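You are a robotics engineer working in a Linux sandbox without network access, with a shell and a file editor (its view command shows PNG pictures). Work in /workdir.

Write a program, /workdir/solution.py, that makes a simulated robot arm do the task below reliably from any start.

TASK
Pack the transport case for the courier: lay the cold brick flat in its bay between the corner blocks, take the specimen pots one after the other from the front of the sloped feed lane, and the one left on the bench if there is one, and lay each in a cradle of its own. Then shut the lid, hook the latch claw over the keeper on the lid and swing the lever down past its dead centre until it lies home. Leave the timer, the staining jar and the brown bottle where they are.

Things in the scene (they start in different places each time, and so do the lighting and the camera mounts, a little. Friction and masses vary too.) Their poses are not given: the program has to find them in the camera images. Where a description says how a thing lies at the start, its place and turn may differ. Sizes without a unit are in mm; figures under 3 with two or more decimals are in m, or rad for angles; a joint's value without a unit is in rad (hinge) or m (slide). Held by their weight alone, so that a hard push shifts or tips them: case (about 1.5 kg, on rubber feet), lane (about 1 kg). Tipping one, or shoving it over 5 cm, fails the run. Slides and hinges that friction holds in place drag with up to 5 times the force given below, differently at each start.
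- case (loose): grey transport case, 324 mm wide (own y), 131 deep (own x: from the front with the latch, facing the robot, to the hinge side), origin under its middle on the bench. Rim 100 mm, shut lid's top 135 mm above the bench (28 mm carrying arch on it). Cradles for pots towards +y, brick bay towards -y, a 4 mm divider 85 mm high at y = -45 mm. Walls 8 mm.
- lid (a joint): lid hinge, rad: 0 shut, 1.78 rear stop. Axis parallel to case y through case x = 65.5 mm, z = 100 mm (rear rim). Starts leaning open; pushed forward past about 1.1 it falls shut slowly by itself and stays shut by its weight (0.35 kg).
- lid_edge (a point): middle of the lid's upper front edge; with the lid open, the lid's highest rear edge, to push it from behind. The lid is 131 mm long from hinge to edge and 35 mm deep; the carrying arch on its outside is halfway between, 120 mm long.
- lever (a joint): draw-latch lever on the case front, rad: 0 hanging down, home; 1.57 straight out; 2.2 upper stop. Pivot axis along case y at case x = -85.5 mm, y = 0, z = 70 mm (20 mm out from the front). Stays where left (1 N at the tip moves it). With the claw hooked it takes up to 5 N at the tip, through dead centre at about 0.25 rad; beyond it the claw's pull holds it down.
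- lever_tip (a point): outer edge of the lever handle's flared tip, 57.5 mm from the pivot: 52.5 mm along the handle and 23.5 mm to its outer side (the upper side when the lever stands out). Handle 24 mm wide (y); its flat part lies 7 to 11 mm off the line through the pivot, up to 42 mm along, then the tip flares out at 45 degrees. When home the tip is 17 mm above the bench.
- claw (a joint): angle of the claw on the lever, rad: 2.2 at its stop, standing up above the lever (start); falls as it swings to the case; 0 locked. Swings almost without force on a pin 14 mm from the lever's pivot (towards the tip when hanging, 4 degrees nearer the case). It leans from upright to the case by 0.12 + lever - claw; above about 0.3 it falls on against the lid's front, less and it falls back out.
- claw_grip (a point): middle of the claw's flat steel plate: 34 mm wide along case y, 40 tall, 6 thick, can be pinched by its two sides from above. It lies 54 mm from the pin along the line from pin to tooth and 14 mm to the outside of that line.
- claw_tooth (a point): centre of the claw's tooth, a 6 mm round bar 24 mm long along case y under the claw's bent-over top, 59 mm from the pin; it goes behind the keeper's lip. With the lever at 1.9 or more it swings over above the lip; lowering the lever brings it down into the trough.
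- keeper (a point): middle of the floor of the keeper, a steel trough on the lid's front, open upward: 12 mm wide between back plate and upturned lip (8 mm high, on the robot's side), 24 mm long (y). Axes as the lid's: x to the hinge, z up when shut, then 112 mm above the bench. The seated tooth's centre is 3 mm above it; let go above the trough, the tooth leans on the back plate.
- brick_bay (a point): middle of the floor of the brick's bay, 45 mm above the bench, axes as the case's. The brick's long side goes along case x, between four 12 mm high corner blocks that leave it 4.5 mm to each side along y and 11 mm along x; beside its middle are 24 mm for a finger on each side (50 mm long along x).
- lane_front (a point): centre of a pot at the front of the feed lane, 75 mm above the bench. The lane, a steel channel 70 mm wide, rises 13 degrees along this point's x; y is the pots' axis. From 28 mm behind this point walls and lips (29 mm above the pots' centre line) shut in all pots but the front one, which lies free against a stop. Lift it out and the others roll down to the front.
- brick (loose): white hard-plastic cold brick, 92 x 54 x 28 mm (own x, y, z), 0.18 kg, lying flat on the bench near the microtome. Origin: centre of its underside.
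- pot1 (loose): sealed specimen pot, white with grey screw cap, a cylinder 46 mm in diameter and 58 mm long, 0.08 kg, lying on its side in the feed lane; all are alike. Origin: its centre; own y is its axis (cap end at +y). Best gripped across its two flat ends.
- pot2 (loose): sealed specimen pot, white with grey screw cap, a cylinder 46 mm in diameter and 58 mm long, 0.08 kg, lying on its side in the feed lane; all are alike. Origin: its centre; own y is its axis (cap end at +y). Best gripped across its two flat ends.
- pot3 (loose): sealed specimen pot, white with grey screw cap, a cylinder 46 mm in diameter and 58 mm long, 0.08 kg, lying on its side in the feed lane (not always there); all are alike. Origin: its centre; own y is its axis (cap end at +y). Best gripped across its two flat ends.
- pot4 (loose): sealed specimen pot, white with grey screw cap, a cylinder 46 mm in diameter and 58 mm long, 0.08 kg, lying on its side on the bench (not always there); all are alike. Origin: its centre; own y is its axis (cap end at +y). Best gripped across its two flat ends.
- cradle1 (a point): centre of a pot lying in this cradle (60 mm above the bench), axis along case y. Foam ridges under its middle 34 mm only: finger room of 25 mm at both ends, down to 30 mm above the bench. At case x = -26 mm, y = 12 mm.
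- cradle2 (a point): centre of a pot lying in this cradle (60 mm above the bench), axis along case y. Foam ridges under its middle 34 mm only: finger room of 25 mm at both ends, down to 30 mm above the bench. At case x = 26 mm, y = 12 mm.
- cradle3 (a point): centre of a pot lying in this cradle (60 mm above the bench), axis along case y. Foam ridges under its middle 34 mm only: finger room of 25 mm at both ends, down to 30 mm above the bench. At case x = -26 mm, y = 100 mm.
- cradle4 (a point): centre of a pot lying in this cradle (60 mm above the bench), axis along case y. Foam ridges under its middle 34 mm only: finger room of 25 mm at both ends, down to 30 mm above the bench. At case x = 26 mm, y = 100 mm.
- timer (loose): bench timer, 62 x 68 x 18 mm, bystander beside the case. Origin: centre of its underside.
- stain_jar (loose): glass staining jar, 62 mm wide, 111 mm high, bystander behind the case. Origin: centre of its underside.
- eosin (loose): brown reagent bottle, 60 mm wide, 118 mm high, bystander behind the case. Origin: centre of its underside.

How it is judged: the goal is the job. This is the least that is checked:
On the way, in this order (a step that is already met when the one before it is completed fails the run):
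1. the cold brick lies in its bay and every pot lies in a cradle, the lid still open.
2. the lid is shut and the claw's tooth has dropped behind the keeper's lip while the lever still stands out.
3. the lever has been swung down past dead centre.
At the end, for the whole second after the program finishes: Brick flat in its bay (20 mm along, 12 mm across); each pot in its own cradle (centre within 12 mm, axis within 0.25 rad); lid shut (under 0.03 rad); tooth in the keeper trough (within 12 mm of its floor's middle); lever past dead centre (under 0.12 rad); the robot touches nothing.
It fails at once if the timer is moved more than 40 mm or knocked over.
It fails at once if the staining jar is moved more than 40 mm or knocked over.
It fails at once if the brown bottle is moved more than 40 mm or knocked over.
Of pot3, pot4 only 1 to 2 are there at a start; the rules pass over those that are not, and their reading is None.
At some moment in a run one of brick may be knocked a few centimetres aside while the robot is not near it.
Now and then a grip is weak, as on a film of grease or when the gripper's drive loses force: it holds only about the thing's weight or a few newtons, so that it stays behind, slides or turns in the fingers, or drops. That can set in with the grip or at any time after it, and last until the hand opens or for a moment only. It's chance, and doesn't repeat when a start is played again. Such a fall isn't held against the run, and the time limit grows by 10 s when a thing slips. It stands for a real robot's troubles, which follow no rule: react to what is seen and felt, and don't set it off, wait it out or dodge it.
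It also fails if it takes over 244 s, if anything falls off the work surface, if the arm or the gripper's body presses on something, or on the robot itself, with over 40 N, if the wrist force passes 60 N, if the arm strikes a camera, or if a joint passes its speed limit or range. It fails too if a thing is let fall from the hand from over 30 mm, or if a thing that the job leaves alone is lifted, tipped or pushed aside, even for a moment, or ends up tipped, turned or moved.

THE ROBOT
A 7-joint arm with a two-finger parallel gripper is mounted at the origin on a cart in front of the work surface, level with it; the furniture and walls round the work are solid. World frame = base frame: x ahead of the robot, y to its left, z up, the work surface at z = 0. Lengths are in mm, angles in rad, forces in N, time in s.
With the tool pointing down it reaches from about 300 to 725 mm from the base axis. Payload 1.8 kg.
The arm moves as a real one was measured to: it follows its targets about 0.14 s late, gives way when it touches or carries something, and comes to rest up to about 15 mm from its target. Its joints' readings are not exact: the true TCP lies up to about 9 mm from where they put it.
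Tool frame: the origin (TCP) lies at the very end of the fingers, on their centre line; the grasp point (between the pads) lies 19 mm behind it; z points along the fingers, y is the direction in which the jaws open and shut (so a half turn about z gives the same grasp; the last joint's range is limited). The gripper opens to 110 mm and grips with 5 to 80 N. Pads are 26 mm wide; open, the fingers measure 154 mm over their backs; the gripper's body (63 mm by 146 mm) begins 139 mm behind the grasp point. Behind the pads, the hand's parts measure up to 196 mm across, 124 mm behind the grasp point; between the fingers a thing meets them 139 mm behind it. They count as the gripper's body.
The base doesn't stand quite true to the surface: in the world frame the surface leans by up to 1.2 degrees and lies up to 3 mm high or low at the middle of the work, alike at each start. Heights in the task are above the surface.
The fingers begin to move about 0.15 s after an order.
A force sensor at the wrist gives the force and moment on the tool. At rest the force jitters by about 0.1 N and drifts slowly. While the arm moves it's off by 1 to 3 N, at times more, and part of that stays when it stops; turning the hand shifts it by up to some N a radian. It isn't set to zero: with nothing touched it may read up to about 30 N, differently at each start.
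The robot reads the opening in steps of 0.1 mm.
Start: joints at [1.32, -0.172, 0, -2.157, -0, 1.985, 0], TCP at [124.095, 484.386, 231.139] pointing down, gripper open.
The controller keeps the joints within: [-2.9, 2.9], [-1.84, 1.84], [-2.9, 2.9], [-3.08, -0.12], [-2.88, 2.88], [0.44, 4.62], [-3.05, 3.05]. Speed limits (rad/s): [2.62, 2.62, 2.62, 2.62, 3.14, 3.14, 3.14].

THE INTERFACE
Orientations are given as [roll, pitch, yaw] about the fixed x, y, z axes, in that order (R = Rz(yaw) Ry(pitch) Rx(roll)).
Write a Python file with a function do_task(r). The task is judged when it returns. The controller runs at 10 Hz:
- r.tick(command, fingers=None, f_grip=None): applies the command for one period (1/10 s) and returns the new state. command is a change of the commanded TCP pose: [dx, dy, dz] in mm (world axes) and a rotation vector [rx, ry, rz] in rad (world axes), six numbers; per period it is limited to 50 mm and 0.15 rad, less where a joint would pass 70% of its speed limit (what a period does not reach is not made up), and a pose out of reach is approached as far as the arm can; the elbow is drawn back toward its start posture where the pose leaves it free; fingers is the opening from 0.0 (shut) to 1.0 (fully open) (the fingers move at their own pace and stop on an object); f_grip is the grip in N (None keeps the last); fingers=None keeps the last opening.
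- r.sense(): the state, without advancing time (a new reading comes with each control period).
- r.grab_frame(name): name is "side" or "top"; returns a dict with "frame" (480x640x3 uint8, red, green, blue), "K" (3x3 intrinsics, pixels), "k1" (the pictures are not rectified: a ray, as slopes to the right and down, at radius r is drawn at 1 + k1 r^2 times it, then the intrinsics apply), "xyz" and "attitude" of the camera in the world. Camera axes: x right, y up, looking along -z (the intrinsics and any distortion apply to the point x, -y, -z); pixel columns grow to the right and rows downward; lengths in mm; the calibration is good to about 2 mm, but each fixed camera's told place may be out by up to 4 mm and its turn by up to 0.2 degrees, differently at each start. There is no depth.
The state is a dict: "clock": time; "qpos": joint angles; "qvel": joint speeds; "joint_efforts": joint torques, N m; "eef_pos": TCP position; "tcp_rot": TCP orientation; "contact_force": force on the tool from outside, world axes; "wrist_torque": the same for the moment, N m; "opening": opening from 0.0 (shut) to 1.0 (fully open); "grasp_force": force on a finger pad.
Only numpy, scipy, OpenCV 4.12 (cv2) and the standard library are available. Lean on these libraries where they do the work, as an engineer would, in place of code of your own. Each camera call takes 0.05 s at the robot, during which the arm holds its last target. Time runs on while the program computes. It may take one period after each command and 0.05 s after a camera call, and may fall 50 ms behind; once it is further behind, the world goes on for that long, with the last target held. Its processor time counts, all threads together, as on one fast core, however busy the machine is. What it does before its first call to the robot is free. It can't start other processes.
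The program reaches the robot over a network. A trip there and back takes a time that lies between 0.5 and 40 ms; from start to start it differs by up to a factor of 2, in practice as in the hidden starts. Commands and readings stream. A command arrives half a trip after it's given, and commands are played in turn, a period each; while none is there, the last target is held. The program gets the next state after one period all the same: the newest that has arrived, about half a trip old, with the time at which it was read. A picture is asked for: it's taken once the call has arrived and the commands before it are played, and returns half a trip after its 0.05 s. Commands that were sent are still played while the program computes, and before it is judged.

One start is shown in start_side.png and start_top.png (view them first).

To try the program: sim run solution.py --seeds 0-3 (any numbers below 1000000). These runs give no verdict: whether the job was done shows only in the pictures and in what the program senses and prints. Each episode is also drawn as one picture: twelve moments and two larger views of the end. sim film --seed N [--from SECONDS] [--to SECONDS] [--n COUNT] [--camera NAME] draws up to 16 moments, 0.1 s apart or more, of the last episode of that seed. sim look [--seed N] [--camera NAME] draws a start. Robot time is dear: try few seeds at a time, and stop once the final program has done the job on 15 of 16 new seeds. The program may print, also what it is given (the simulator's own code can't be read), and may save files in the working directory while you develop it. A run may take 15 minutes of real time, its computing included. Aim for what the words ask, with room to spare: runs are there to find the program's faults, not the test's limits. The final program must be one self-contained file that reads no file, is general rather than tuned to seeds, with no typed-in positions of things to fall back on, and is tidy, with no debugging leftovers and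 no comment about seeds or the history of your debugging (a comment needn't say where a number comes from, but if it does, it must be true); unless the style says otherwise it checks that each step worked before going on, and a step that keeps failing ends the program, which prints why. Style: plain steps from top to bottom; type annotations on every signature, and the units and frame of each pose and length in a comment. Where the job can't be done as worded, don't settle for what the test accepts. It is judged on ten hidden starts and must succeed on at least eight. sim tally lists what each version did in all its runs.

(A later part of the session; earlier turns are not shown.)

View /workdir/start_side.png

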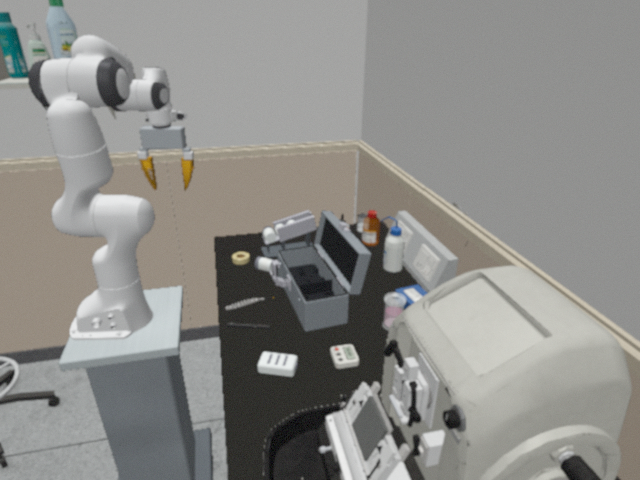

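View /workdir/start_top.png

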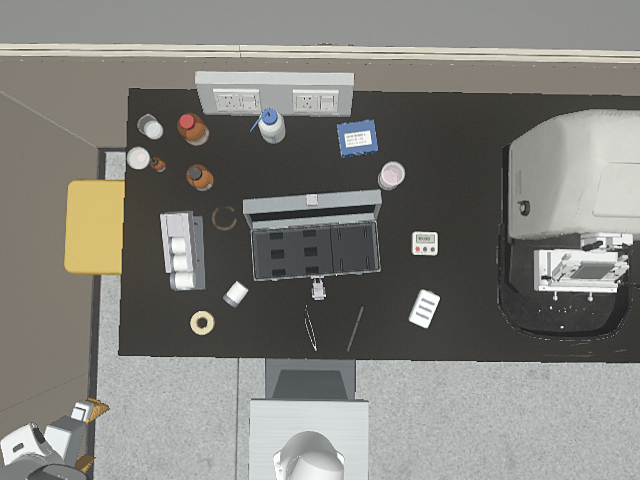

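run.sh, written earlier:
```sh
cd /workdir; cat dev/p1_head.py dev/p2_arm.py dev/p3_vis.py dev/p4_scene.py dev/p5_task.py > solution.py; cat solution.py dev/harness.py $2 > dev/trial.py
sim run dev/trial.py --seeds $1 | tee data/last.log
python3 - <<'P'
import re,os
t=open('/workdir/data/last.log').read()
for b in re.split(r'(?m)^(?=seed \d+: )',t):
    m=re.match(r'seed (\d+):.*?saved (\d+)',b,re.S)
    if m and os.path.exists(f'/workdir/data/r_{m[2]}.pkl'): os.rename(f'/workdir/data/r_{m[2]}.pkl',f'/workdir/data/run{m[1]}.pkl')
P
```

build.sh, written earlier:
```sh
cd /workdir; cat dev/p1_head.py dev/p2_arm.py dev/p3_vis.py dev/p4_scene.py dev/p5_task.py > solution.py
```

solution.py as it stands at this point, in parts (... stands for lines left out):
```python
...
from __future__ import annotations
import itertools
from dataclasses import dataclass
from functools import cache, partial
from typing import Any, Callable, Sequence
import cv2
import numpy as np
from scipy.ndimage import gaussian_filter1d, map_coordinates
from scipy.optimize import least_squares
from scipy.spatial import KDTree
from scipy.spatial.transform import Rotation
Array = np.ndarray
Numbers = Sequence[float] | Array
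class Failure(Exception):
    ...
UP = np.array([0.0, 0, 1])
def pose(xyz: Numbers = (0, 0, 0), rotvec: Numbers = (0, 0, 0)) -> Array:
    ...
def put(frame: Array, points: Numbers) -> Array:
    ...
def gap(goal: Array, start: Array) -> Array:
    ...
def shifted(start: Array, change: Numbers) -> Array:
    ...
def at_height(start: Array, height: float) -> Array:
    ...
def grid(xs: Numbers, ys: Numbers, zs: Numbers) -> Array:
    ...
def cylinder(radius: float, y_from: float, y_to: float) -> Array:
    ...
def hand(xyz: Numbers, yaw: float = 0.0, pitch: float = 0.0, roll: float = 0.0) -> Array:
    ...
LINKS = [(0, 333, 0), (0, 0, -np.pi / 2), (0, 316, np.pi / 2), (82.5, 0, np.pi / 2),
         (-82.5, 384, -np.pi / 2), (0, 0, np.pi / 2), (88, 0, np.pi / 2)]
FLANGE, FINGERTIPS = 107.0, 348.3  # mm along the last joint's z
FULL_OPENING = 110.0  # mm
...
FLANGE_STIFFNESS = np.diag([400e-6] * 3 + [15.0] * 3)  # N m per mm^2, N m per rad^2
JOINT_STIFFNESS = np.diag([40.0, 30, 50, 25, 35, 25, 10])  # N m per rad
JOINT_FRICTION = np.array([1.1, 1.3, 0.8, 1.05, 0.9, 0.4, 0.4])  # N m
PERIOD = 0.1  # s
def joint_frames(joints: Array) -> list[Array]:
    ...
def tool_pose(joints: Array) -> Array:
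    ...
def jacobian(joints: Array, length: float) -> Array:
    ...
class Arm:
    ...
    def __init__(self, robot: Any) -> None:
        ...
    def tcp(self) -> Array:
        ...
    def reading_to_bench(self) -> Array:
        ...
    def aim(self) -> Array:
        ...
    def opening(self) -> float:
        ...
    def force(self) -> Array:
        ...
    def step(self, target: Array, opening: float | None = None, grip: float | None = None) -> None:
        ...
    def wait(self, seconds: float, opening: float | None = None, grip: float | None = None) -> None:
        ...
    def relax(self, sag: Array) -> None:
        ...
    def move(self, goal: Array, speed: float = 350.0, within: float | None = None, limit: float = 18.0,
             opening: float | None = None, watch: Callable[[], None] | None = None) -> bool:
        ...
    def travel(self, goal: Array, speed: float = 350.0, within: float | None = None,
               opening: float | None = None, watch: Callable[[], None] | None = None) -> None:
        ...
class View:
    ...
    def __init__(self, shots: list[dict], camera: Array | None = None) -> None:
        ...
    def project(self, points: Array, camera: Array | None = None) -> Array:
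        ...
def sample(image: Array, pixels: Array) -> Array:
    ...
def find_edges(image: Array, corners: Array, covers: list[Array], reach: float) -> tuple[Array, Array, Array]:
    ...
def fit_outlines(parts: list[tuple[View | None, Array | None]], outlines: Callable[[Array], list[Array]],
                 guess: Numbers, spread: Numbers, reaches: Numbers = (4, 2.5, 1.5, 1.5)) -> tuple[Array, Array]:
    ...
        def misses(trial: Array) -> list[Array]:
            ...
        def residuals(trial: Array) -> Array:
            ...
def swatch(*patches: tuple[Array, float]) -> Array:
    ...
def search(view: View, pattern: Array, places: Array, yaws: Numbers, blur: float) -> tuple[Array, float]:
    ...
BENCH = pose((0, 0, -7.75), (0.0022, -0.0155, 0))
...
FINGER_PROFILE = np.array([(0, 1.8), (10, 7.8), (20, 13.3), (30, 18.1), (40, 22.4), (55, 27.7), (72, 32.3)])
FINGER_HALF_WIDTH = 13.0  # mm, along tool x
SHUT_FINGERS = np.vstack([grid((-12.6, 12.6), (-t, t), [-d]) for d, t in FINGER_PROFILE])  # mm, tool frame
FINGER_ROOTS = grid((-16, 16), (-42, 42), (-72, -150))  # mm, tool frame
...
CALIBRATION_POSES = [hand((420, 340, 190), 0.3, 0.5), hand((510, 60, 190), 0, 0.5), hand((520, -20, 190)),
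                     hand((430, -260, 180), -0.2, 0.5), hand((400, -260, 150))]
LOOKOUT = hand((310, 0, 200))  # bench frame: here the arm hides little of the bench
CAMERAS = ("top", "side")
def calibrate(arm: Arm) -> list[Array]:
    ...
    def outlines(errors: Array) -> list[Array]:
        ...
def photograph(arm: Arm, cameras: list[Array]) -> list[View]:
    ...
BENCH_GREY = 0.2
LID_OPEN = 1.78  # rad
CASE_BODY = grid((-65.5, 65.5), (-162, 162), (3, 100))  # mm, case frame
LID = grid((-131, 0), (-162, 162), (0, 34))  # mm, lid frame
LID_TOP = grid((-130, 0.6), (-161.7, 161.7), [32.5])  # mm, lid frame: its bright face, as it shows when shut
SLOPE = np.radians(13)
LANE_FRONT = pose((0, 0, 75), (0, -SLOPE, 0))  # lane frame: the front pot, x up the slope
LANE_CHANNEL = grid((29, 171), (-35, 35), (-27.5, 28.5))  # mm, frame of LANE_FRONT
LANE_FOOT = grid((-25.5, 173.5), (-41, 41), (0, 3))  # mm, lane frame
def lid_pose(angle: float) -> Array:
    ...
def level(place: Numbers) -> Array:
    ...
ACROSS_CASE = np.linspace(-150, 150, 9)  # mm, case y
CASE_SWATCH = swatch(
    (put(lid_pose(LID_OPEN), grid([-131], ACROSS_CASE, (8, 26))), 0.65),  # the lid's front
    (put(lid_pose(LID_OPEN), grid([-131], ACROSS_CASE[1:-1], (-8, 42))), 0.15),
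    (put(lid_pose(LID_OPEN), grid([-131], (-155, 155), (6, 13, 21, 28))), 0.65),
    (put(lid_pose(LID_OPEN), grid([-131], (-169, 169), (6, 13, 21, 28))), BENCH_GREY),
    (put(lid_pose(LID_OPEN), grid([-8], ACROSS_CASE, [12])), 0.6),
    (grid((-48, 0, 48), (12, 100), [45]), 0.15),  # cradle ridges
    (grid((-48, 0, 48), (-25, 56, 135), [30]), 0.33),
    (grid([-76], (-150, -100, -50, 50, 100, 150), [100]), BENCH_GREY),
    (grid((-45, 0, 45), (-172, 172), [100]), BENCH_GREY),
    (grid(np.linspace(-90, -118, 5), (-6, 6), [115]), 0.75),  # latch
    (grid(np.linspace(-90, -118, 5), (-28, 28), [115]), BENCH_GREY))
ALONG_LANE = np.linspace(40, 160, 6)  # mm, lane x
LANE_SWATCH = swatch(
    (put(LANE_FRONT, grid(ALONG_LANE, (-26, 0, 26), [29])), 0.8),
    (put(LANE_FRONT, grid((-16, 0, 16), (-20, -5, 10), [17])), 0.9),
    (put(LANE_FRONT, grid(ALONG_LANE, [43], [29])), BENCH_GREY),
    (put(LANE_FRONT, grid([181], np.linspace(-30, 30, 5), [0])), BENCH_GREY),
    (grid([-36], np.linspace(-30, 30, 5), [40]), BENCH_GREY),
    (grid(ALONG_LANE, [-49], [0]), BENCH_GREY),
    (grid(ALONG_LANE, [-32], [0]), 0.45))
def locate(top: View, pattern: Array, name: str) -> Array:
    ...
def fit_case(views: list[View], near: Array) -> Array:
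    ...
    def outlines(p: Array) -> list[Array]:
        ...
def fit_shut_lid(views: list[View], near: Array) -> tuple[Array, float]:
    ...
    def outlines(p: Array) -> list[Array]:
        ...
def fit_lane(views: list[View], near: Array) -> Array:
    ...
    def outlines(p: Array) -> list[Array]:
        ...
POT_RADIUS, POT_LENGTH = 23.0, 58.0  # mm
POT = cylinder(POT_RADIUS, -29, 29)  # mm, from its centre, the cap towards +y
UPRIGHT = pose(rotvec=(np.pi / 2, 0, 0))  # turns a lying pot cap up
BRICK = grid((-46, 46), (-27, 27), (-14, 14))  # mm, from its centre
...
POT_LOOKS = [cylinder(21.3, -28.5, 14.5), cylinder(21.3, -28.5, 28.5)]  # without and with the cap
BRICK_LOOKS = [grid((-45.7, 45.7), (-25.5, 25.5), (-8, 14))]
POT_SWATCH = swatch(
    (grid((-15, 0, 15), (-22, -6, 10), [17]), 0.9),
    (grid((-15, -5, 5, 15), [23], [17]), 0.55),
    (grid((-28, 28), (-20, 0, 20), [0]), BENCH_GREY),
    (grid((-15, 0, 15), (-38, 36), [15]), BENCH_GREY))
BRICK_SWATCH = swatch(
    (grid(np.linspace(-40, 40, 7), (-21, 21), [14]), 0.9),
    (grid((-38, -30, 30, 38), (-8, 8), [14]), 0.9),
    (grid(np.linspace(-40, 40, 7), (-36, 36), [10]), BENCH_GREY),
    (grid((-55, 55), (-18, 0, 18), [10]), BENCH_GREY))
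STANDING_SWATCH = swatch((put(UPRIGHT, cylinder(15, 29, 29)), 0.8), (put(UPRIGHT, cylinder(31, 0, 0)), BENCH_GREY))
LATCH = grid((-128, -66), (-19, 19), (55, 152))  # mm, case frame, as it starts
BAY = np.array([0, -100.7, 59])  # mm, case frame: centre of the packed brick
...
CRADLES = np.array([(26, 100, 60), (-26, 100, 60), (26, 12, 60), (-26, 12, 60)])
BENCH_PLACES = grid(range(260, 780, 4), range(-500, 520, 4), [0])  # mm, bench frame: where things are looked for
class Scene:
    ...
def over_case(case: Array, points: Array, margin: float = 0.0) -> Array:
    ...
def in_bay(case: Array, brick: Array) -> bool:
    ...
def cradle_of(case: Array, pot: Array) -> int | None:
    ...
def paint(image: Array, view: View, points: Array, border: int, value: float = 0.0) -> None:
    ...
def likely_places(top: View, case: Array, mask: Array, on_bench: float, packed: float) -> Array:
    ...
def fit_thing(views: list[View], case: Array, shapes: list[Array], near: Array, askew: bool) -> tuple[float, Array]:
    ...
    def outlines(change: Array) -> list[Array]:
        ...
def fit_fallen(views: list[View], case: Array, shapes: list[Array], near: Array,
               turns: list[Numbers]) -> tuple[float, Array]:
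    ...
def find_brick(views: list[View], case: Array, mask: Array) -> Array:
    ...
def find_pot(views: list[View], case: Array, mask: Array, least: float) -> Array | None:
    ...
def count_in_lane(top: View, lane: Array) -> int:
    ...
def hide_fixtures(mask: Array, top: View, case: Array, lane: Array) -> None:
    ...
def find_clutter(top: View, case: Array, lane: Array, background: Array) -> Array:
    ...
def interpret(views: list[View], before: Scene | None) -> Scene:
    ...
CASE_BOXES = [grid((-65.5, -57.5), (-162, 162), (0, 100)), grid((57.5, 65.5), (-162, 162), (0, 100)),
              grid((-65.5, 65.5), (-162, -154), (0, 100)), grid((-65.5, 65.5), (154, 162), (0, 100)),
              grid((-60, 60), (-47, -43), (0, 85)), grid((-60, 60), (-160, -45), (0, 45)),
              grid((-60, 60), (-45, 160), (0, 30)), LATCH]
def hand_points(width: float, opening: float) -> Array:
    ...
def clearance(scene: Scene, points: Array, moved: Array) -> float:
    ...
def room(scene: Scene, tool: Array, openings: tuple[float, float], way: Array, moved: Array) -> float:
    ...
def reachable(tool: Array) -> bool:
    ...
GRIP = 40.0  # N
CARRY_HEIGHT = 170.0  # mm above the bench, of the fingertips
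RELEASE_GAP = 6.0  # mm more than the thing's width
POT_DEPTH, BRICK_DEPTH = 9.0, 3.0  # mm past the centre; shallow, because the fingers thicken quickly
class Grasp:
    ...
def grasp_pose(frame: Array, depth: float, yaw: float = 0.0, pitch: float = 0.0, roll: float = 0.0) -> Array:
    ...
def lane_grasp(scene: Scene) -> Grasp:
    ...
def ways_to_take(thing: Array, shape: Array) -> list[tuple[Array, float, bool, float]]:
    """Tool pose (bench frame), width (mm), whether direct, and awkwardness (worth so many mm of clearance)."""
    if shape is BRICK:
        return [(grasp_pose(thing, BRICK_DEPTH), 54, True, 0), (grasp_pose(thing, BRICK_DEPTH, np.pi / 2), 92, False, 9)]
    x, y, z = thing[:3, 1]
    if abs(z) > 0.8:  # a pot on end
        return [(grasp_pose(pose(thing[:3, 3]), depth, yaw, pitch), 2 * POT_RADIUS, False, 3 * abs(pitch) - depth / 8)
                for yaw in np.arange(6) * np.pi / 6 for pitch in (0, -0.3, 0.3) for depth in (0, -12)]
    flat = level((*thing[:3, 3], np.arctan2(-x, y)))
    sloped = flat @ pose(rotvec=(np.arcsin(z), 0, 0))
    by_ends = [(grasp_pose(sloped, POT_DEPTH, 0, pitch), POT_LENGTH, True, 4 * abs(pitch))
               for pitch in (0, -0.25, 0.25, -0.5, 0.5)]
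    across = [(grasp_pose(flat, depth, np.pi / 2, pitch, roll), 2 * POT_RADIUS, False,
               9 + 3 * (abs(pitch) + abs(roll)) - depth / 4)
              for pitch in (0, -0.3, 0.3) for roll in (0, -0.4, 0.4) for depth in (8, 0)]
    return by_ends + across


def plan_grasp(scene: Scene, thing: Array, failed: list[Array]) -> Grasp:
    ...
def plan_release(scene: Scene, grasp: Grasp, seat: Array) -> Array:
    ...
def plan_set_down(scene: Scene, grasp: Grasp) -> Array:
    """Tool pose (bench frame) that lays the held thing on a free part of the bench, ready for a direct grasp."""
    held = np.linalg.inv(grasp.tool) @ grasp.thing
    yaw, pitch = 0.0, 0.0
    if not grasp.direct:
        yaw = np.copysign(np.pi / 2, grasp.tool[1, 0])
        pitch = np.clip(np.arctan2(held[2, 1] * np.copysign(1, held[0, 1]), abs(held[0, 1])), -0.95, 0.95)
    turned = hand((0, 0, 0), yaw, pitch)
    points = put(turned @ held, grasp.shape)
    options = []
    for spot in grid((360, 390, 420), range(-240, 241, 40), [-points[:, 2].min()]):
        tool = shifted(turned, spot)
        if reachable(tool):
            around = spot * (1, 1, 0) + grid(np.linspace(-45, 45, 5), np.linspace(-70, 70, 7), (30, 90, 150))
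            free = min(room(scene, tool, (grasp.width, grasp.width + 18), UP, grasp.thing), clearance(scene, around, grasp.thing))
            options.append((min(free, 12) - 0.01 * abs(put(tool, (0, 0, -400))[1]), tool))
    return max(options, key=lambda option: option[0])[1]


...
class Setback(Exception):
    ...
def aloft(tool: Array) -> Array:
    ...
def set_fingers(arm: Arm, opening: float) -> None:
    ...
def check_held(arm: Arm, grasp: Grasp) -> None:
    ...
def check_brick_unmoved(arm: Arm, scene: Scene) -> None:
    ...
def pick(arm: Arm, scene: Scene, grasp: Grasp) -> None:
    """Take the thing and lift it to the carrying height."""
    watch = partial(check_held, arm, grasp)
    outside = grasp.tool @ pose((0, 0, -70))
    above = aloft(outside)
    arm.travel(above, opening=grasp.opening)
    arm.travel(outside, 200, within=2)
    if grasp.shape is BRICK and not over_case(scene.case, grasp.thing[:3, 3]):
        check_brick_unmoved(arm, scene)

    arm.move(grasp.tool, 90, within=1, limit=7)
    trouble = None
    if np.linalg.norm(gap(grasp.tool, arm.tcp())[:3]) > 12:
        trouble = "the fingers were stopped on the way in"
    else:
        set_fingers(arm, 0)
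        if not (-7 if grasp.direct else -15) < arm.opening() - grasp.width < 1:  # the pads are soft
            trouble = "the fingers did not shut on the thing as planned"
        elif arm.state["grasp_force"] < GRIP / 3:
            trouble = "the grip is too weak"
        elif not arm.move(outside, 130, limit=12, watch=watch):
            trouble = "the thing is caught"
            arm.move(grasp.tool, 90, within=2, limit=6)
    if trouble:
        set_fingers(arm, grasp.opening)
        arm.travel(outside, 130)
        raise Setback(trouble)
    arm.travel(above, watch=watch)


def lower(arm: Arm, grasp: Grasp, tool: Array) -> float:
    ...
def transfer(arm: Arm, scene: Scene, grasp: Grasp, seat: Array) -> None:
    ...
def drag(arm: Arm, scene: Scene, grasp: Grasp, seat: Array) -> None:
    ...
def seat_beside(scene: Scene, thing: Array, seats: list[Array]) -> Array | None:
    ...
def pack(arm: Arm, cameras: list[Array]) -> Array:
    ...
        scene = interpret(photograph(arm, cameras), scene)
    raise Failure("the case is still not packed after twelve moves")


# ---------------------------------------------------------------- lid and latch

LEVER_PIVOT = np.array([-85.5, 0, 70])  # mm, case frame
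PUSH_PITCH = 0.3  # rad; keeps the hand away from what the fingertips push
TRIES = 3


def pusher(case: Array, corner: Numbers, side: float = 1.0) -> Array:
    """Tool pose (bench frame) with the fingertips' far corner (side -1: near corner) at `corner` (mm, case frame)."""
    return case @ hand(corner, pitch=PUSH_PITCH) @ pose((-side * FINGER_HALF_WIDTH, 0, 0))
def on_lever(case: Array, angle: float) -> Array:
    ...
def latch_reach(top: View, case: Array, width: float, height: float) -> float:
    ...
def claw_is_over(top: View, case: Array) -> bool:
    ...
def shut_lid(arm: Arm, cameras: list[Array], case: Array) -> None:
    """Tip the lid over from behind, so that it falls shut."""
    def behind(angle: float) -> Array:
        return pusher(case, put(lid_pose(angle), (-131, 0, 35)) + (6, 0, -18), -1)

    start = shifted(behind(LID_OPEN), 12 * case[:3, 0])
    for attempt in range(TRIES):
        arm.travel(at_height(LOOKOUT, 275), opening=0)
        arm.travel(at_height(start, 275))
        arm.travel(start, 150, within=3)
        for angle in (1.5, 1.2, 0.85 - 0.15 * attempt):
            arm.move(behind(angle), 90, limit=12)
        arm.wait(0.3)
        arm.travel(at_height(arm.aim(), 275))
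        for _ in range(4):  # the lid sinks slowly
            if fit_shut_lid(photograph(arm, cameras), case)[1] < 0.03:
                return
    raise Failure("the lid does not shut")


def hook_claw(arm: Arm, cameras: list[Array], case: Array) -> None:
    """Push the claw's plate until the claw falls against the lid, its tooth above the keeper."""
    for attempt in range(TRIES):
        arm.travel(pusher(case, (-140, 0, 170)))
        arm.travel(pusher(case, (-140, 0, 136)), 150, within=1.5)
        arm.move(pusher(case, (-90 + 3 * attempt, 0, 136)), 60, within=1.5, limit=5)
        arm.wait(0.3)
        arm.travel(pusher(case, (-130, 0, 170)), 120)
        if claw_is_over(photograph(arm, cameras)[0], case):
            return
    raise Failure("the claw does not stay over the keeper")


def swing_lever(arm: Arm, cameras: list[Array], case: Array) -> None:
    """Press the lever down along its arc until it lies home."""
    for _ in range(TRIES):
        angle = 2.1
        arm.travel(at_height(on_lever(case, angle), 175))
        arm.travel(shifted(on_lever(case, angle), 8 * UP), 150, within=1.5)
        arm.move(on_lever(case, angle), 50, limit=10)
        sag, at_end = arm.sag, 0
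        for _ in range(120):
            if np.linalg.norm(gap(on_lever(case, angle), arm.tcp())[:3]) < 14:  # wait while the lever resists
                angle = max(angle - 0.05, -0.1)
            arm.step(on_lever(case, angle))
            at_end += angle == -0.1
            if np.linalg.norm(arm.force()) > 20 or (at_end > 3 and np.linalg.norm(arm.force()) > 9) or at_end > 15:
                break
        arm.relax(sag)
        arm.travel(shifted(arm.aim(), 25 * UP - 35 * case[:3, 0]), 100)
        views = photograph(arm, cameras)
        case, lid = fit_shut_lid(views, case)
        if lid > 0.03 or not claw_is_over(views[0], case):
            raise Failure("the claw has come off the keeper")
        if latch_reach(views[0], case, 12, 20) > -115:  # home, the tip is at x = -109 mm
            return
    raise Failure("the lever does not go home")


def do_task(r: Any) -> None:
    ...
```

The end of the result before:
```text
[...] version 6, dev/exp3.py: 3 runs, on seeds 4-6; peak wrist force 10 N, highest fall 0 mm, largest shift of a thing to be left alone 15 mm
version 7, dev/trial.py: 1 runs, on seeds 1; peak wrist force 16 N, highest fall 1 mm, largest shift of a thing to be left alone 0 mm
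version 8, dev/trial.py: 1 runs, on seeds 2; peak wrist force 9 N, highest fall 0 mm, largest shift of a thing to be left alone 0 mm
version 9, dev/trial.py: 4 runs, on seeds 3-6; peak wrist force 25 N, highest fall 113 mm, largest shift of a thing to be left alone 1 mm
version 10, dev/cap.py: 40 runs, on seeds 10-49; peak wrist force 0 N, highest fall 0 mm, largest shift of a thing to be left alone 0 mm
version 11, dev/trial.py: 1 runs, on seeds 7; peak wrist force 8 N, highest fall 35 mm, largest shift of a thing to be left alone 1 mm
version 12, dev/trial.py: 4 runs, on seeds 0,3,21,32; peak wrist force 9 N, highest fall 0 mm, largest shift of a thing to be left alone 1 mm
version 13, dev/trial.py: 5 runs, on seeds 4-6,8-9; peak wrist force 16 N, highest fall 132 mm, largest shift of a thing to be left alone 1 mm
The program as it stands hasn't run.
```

```bash
cd /workdir && python3 - <<'E'
p='dev/p5_task.py'
s=open(p).read()
def rep(a,b):
    global s
    assert s.count(a)==1,a
    s=s.replace(a,b)
rep("""        return [(grasp_pose(thing, BRICK_DEPTH), 54, True, 0), (grasp_pose(thing, BRICK_DEPTH, np.pi / 2), 92, False, 9)]
""","""        return [(grasp_pose(thing, BRICK_DEPTH), 54, True, 0),
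                (grasp_pose(thing, BRICK_DEPTH, np.pi / 2), 92, False, 9)]
""")
rep("""            free = min(room(scene, tool, (grasp.width, grasp.width + 18), UP, grasp.thing), clearance(scene, around, grasp.thing))
""","""            free = min(room(scene, tool, (grasp.width, grasp.width + 18), UP, grasp.thing),
                       clearance(scene, around, grasp.thing))
""")
rep("""    for spot in grid((360, 390, 420), range(-240, 241, 40), [-points[:, 2].min()]):
""","""    for spot in grid((360, 390, 420), range(-240, 241, 40), [-points[:, 2].min()]):  # mm, bench frame
""")
rep("""    outside = grasp.tool @ pose((0, 0, -70))
""","""    outside = grasp.tool @ pose((0, 0, -70))  # bench frame: 70 mm back along the fingers
""")
rep("""PUSH_PITCH = 0.3""","""OVER_LID = 275.0  # mm above the bench, of the fingertips when they pass over the open lid
PUSH_PITCH = 0.3""")
s=s.replace("at_height(LOOKOUT, 275)","at_height(LOOKOUT, OVER_LID)").replace("at_height(start, 275)","at_height(start, OVER_LID)").replace("at_height(arm.aim(), 275)","at_height(arm.aim(), OVER_LID)")
rep('''    """Tip the lid over from behind, so that it falls shut."""
    def behind(angle: float) -> Array:
''','''    """Tip the lid over from behind, so that it falls shut; camera and case poses in the bench frame."""
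    def behind(angle: float) -> Array:
        """Tool pose (bench frame) on the lid's outside, 18 mm below its edge, at this lid angle (rad)."""
''')
rep('''    """Push the claw's plate until the claw falls against the lid, its tooth above the keeper."""
''','''    """Push the claw's plate until the claw falls against the lid, its tooth above the keeper.

    Camera and case poses are in the bench frame; the waypoints are in mm in the case frame.
    """
''')
rep('''    """Press the lever down along its arc until it lies home."""
''','''    """Press the lever down along its arc until it lies home; poses in the bench frame, lengths in mm."""
''')
rep("""        angle = 2.1
""","""        angle = 2.1  # rad, of the lever
""")
rep('''    """Take the thing and lift it to the carrying height."""''','''    """Take the thing and lift it to the carrying height; lengths in mm."""''')
open(p,'w').write(s)
E
bash dev/build.sh; awk 'length>120' solution.py; python3 -m pyflakes solution.py 2>&1 | head; time sim run solution.py --seeds 1000-1003
```

```text
seed 1000: ran (105.62 s, 2.33 s of it while the program computed)
  peaks (forces smoothed over 0.04 s; joint_speed as a share of its limit): {'wrist_N': 11.35, 'joint_speed': 0.63}
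  printed:
    Packed, shut and latched after 104 s.
seed 1001: ran (123.04 s, 2.62 s of it while the program computed)
  peaks (forces smoothed over 0.04 s; joint_speed as a share of its limit): {'wrist_N': 6.9, 'joint_speed': 0.63}
  printed:
    Packed, shut and latched after 122 s.
seed 1002: ran (104.65 s, 1.97 s of it while the program computed)
  peaks (forces smoothed over 0.04 s; joint_speed as a share of its limit): {'wrist_N': 8.75, 'joint_speed': 0.63}
  printed:
    Packed, shut and latched after 103 s.
seed 1003: ran (105.32 s, 2.23 s of it while the program computed)
  peaks (forces smoothed over 0.04 s; joint_speed as a share of its limit): {'wrist_N': 5.77, 'joint_speed': 0.62}
  printed:
    Packed, shut and latched after 104 s.
seed 1000 drawn, picture: /workdir/pics/film_76_1000.png
seed 1001 drawn, picture: /workdir/pics/film_76_1001.png
seed 1002 drawn, picture: /workdir/pics/film_76_1002.png
seed 1003 drawn, picture: /workdir/pics/film_76_1003.png
4 run

real	2m16.795s
user	0m0.030s
sys	0m0.008s
```

View /workdir/pics/film_76_1000.png

View /workdir/pics/film_76_1001.png

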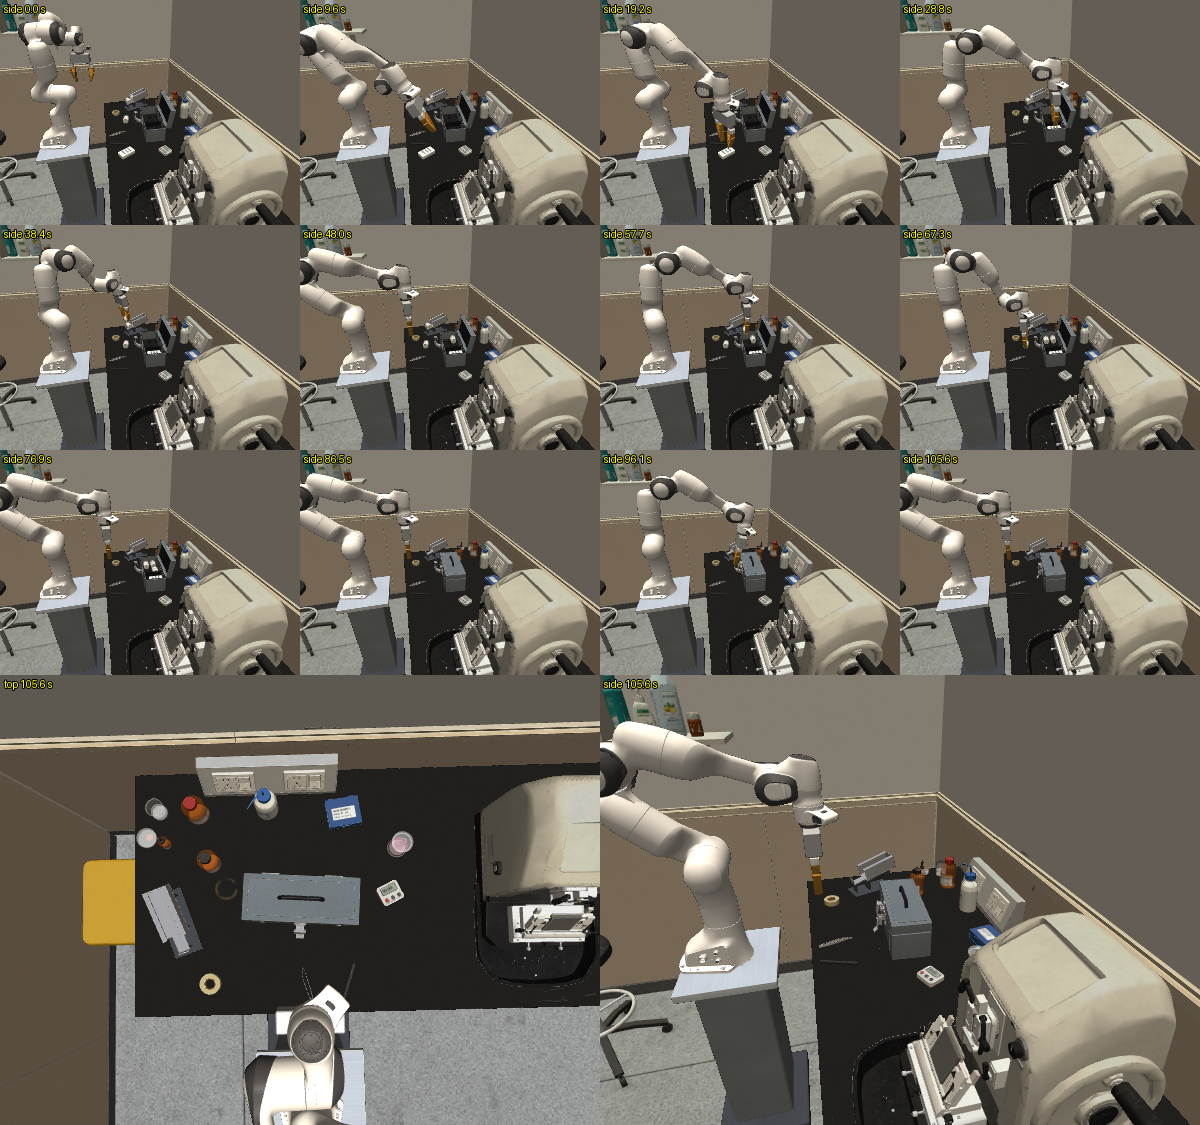

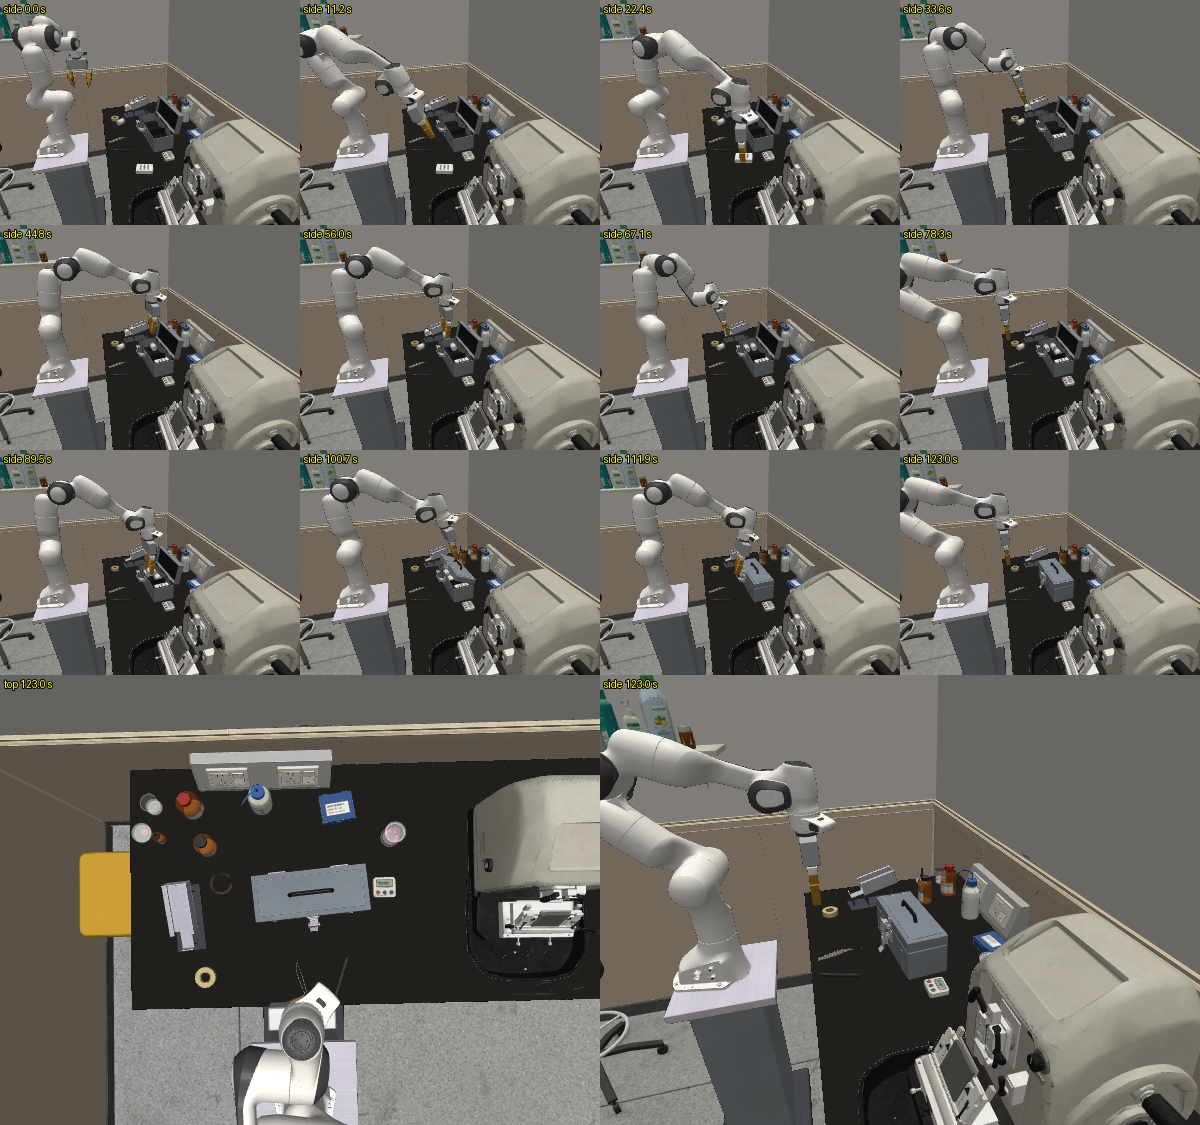

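View /workdir/pics/film_76_1002.png

View /workdir/pics/film_76_1003.png

```bash
cd /workdir && cat dev/run.sh dev/inject.py dev/inject2.py; cat dev/show.py; ls dev
```

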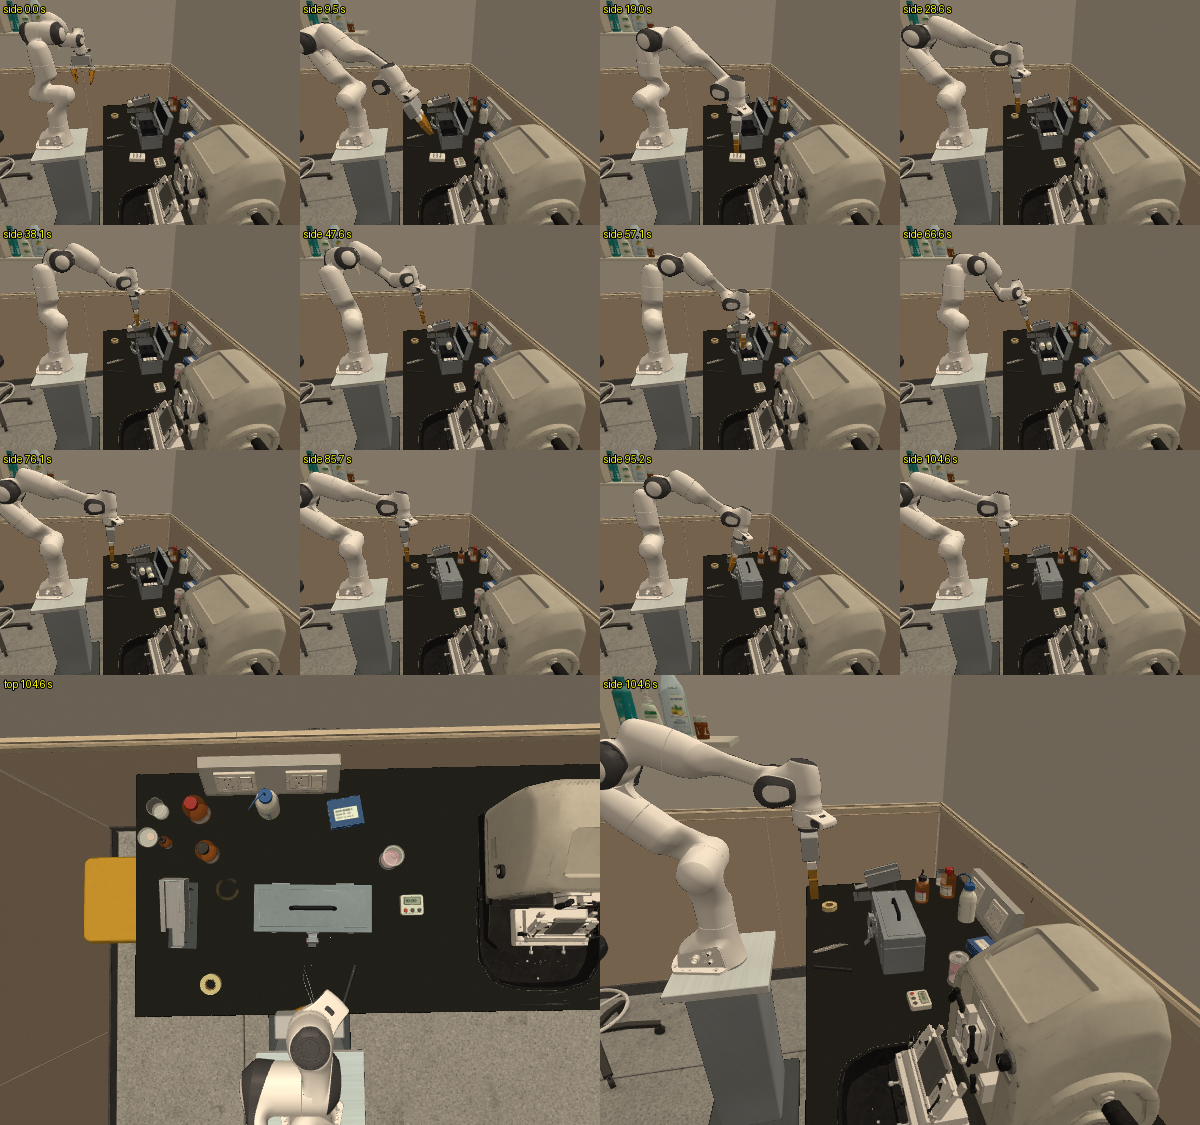

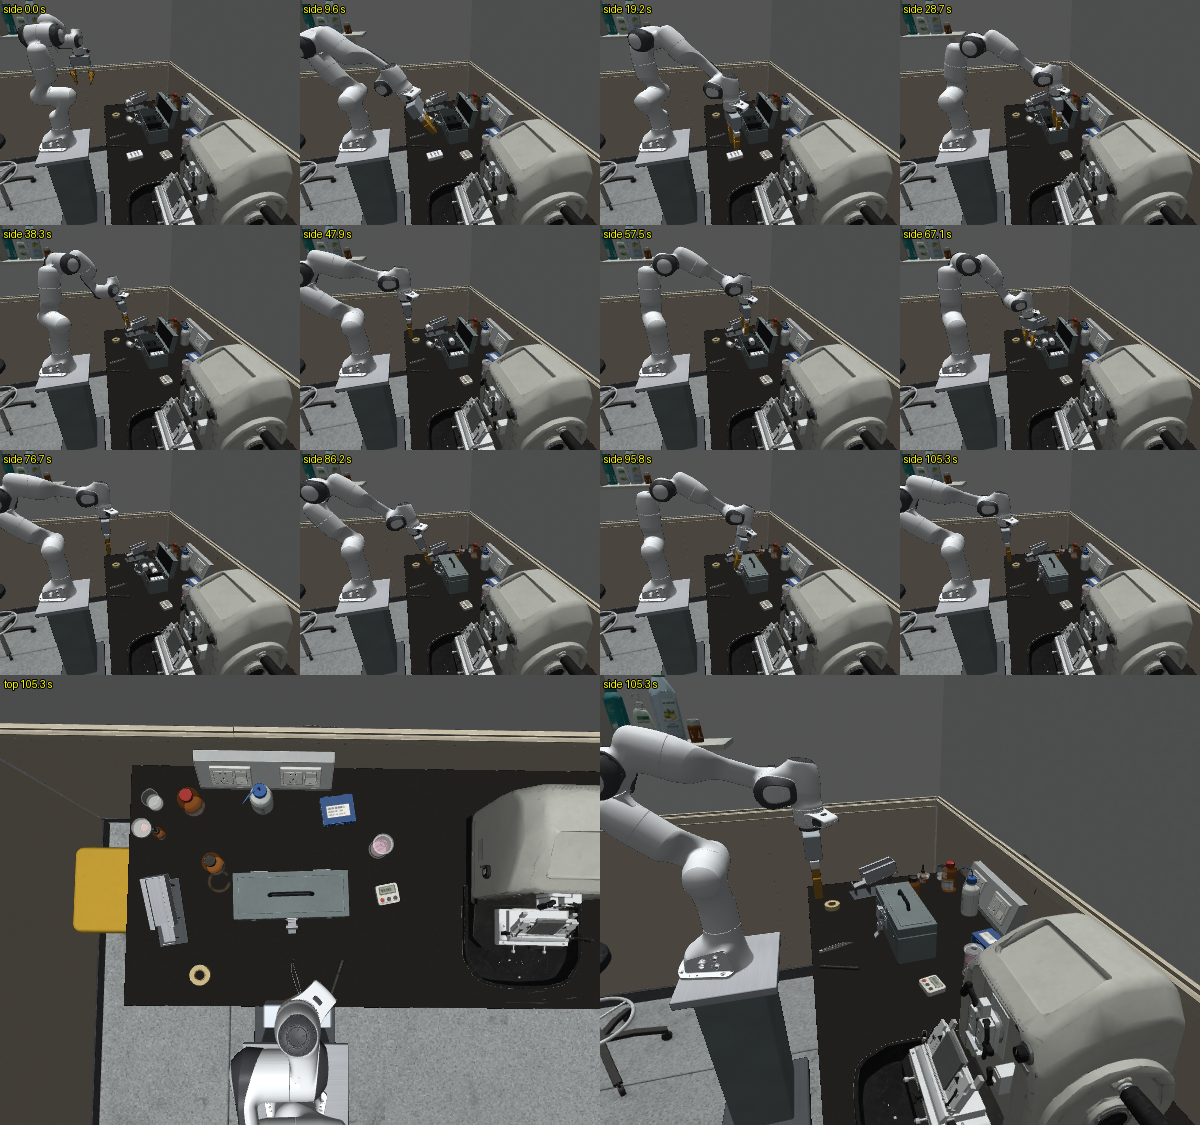

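```text
cd /workdir; cat dev/p1_head.py dev/p2_arm.py dev/p3_vis.py dev/p4_scene.py dev/p5_task.py > solution.py; cat solution.py dev/harness.py $2 > dev/trial.py
sim run dev/trial.py --seeds $1 | tee data/last.log
python3 - <<'P'
import re,os
t=open('/workdir/data/last.log').read()
for b in re.split(r'(?m)^(?=seed \d+: )',t):
    m=re.match(r'seed (\d+):.*?saved (\d+)',b,re.S)
    if m and os.path.exists(f'/workdir/data/r_{m[2]}.pkl'): os.rename(f'/workdir/data/r_{m[2]}.pkl',f'/workdir/data/run{m[1]}.pkl')
P
_tick=_R.tick;_I={'rng':None,'t':None,'n':0,'held':False,'f':0,'open':0}
def _t(s,c,f=None,g=None):
    st=s.r.sense()
    if f is not None: _I['f']=f
    if _I['rng'] is None and _D['frames']: _I['rng']=np.random.default_rng(int(_D['frames'][0][2]['xyz'][0]*1000))
    held=st['grasp_force']>10 and st['opening']>.3
    if held and not _I['held'] and _I['n']<3 and _I['rng'].random()<.6: _I['t']=st['clock']+_I['rng'].uniform(1.2,4.6)
    _I['held']=held
    if _I['t'] and st['clock']>_I['t']:
        _I['t']=None
        if held: _I['n']+=1;_I['open']=5;_I['w']=st['opening']+.045;print('#### DROP',round(st['clock'],1),st['eef_pos'].round())
    if _I['open']: _I['open']-=1;f=_I['w'] if _I['open'] else 0
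    return _tick(s,c,f,g)
_R.tick=_t
def shut_lid(*a): raise Failure('PACKED (test ends)')
_pr=plan_release;_N={'b':0,'p':0}
def plan_release(scene,grasp,seat):
    if grasp.shape is BRICK and _N['b']==0:
        _N['b']=1;print('#### misplace brick');return scene.case@hand((0,-117,103))
    if grasp.shape is POT:
        _N['p']+=1
        if _N['p'] in(1,3): print('#### misplace pot');return scene.case@hand((seat[0],121 if seat[1]>50 else -11,103))
    return _pr(scene,grasp,seat)
def shut_lid(*a): raise Failure('PACKED (test ends)')
import sys
from u import *
D=pickle.load(open(f'../data/run{sys.argv[1]}.pkl','rb'));F=D['frames'][8:]
G=[]
for t,n,f in F:
    if G and t-G[-1][0]<.6: G[-1][1].setdefault(n,[]).append(f)
    else: G.append((t,{n:[f]}))
G=[g for g in G if len(g[1])==2]
sel=[int(a) for a in sys.argv[2:]] or range(len(G))
print([round(g[0],1) for g in G])
ims=[]
for i in sel:
    t,g=G[i];k=3 if len(sel)<=3 else 1.6
    im=np.hstack([up(avg(g['top'])[160:350,115:465],k),up(avg(g['side'])[200:390,215:405],k)]);cv2.putText(im,'%d: %.1f'%(i,t),(5,20),0,.6,(255,255,0));ims.append(im)
if len(sel)>3:
    ims+=[ims[0]*0]*(len(ims)%2);ims=[np.hstack(ims[i:i+2]) for i in range(0,len(ims),2)]
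save('show',np.vstack(ims))
arm_model.py
brief.sh
build.sh
cal.py
cap.py
exp1.py
exp2.py
exp3.py
exp3_tail.py
harness.py
ident.py
ident2.py
ident3.py
inject.py
inject2.py
lib.py
m1.py
m2.py
p1_head.py
p2_arm.py
p3_vis.py
p4_scene.py
p5_task.py
run.sh
scan.py
show.py
show2.py
t10.py
t11.py
t2.py
t4.py
t5.py
t6.py
t7.py
t8.py
t9.py
tmp.py
trial.py
tune.py
u.py
v.py
```

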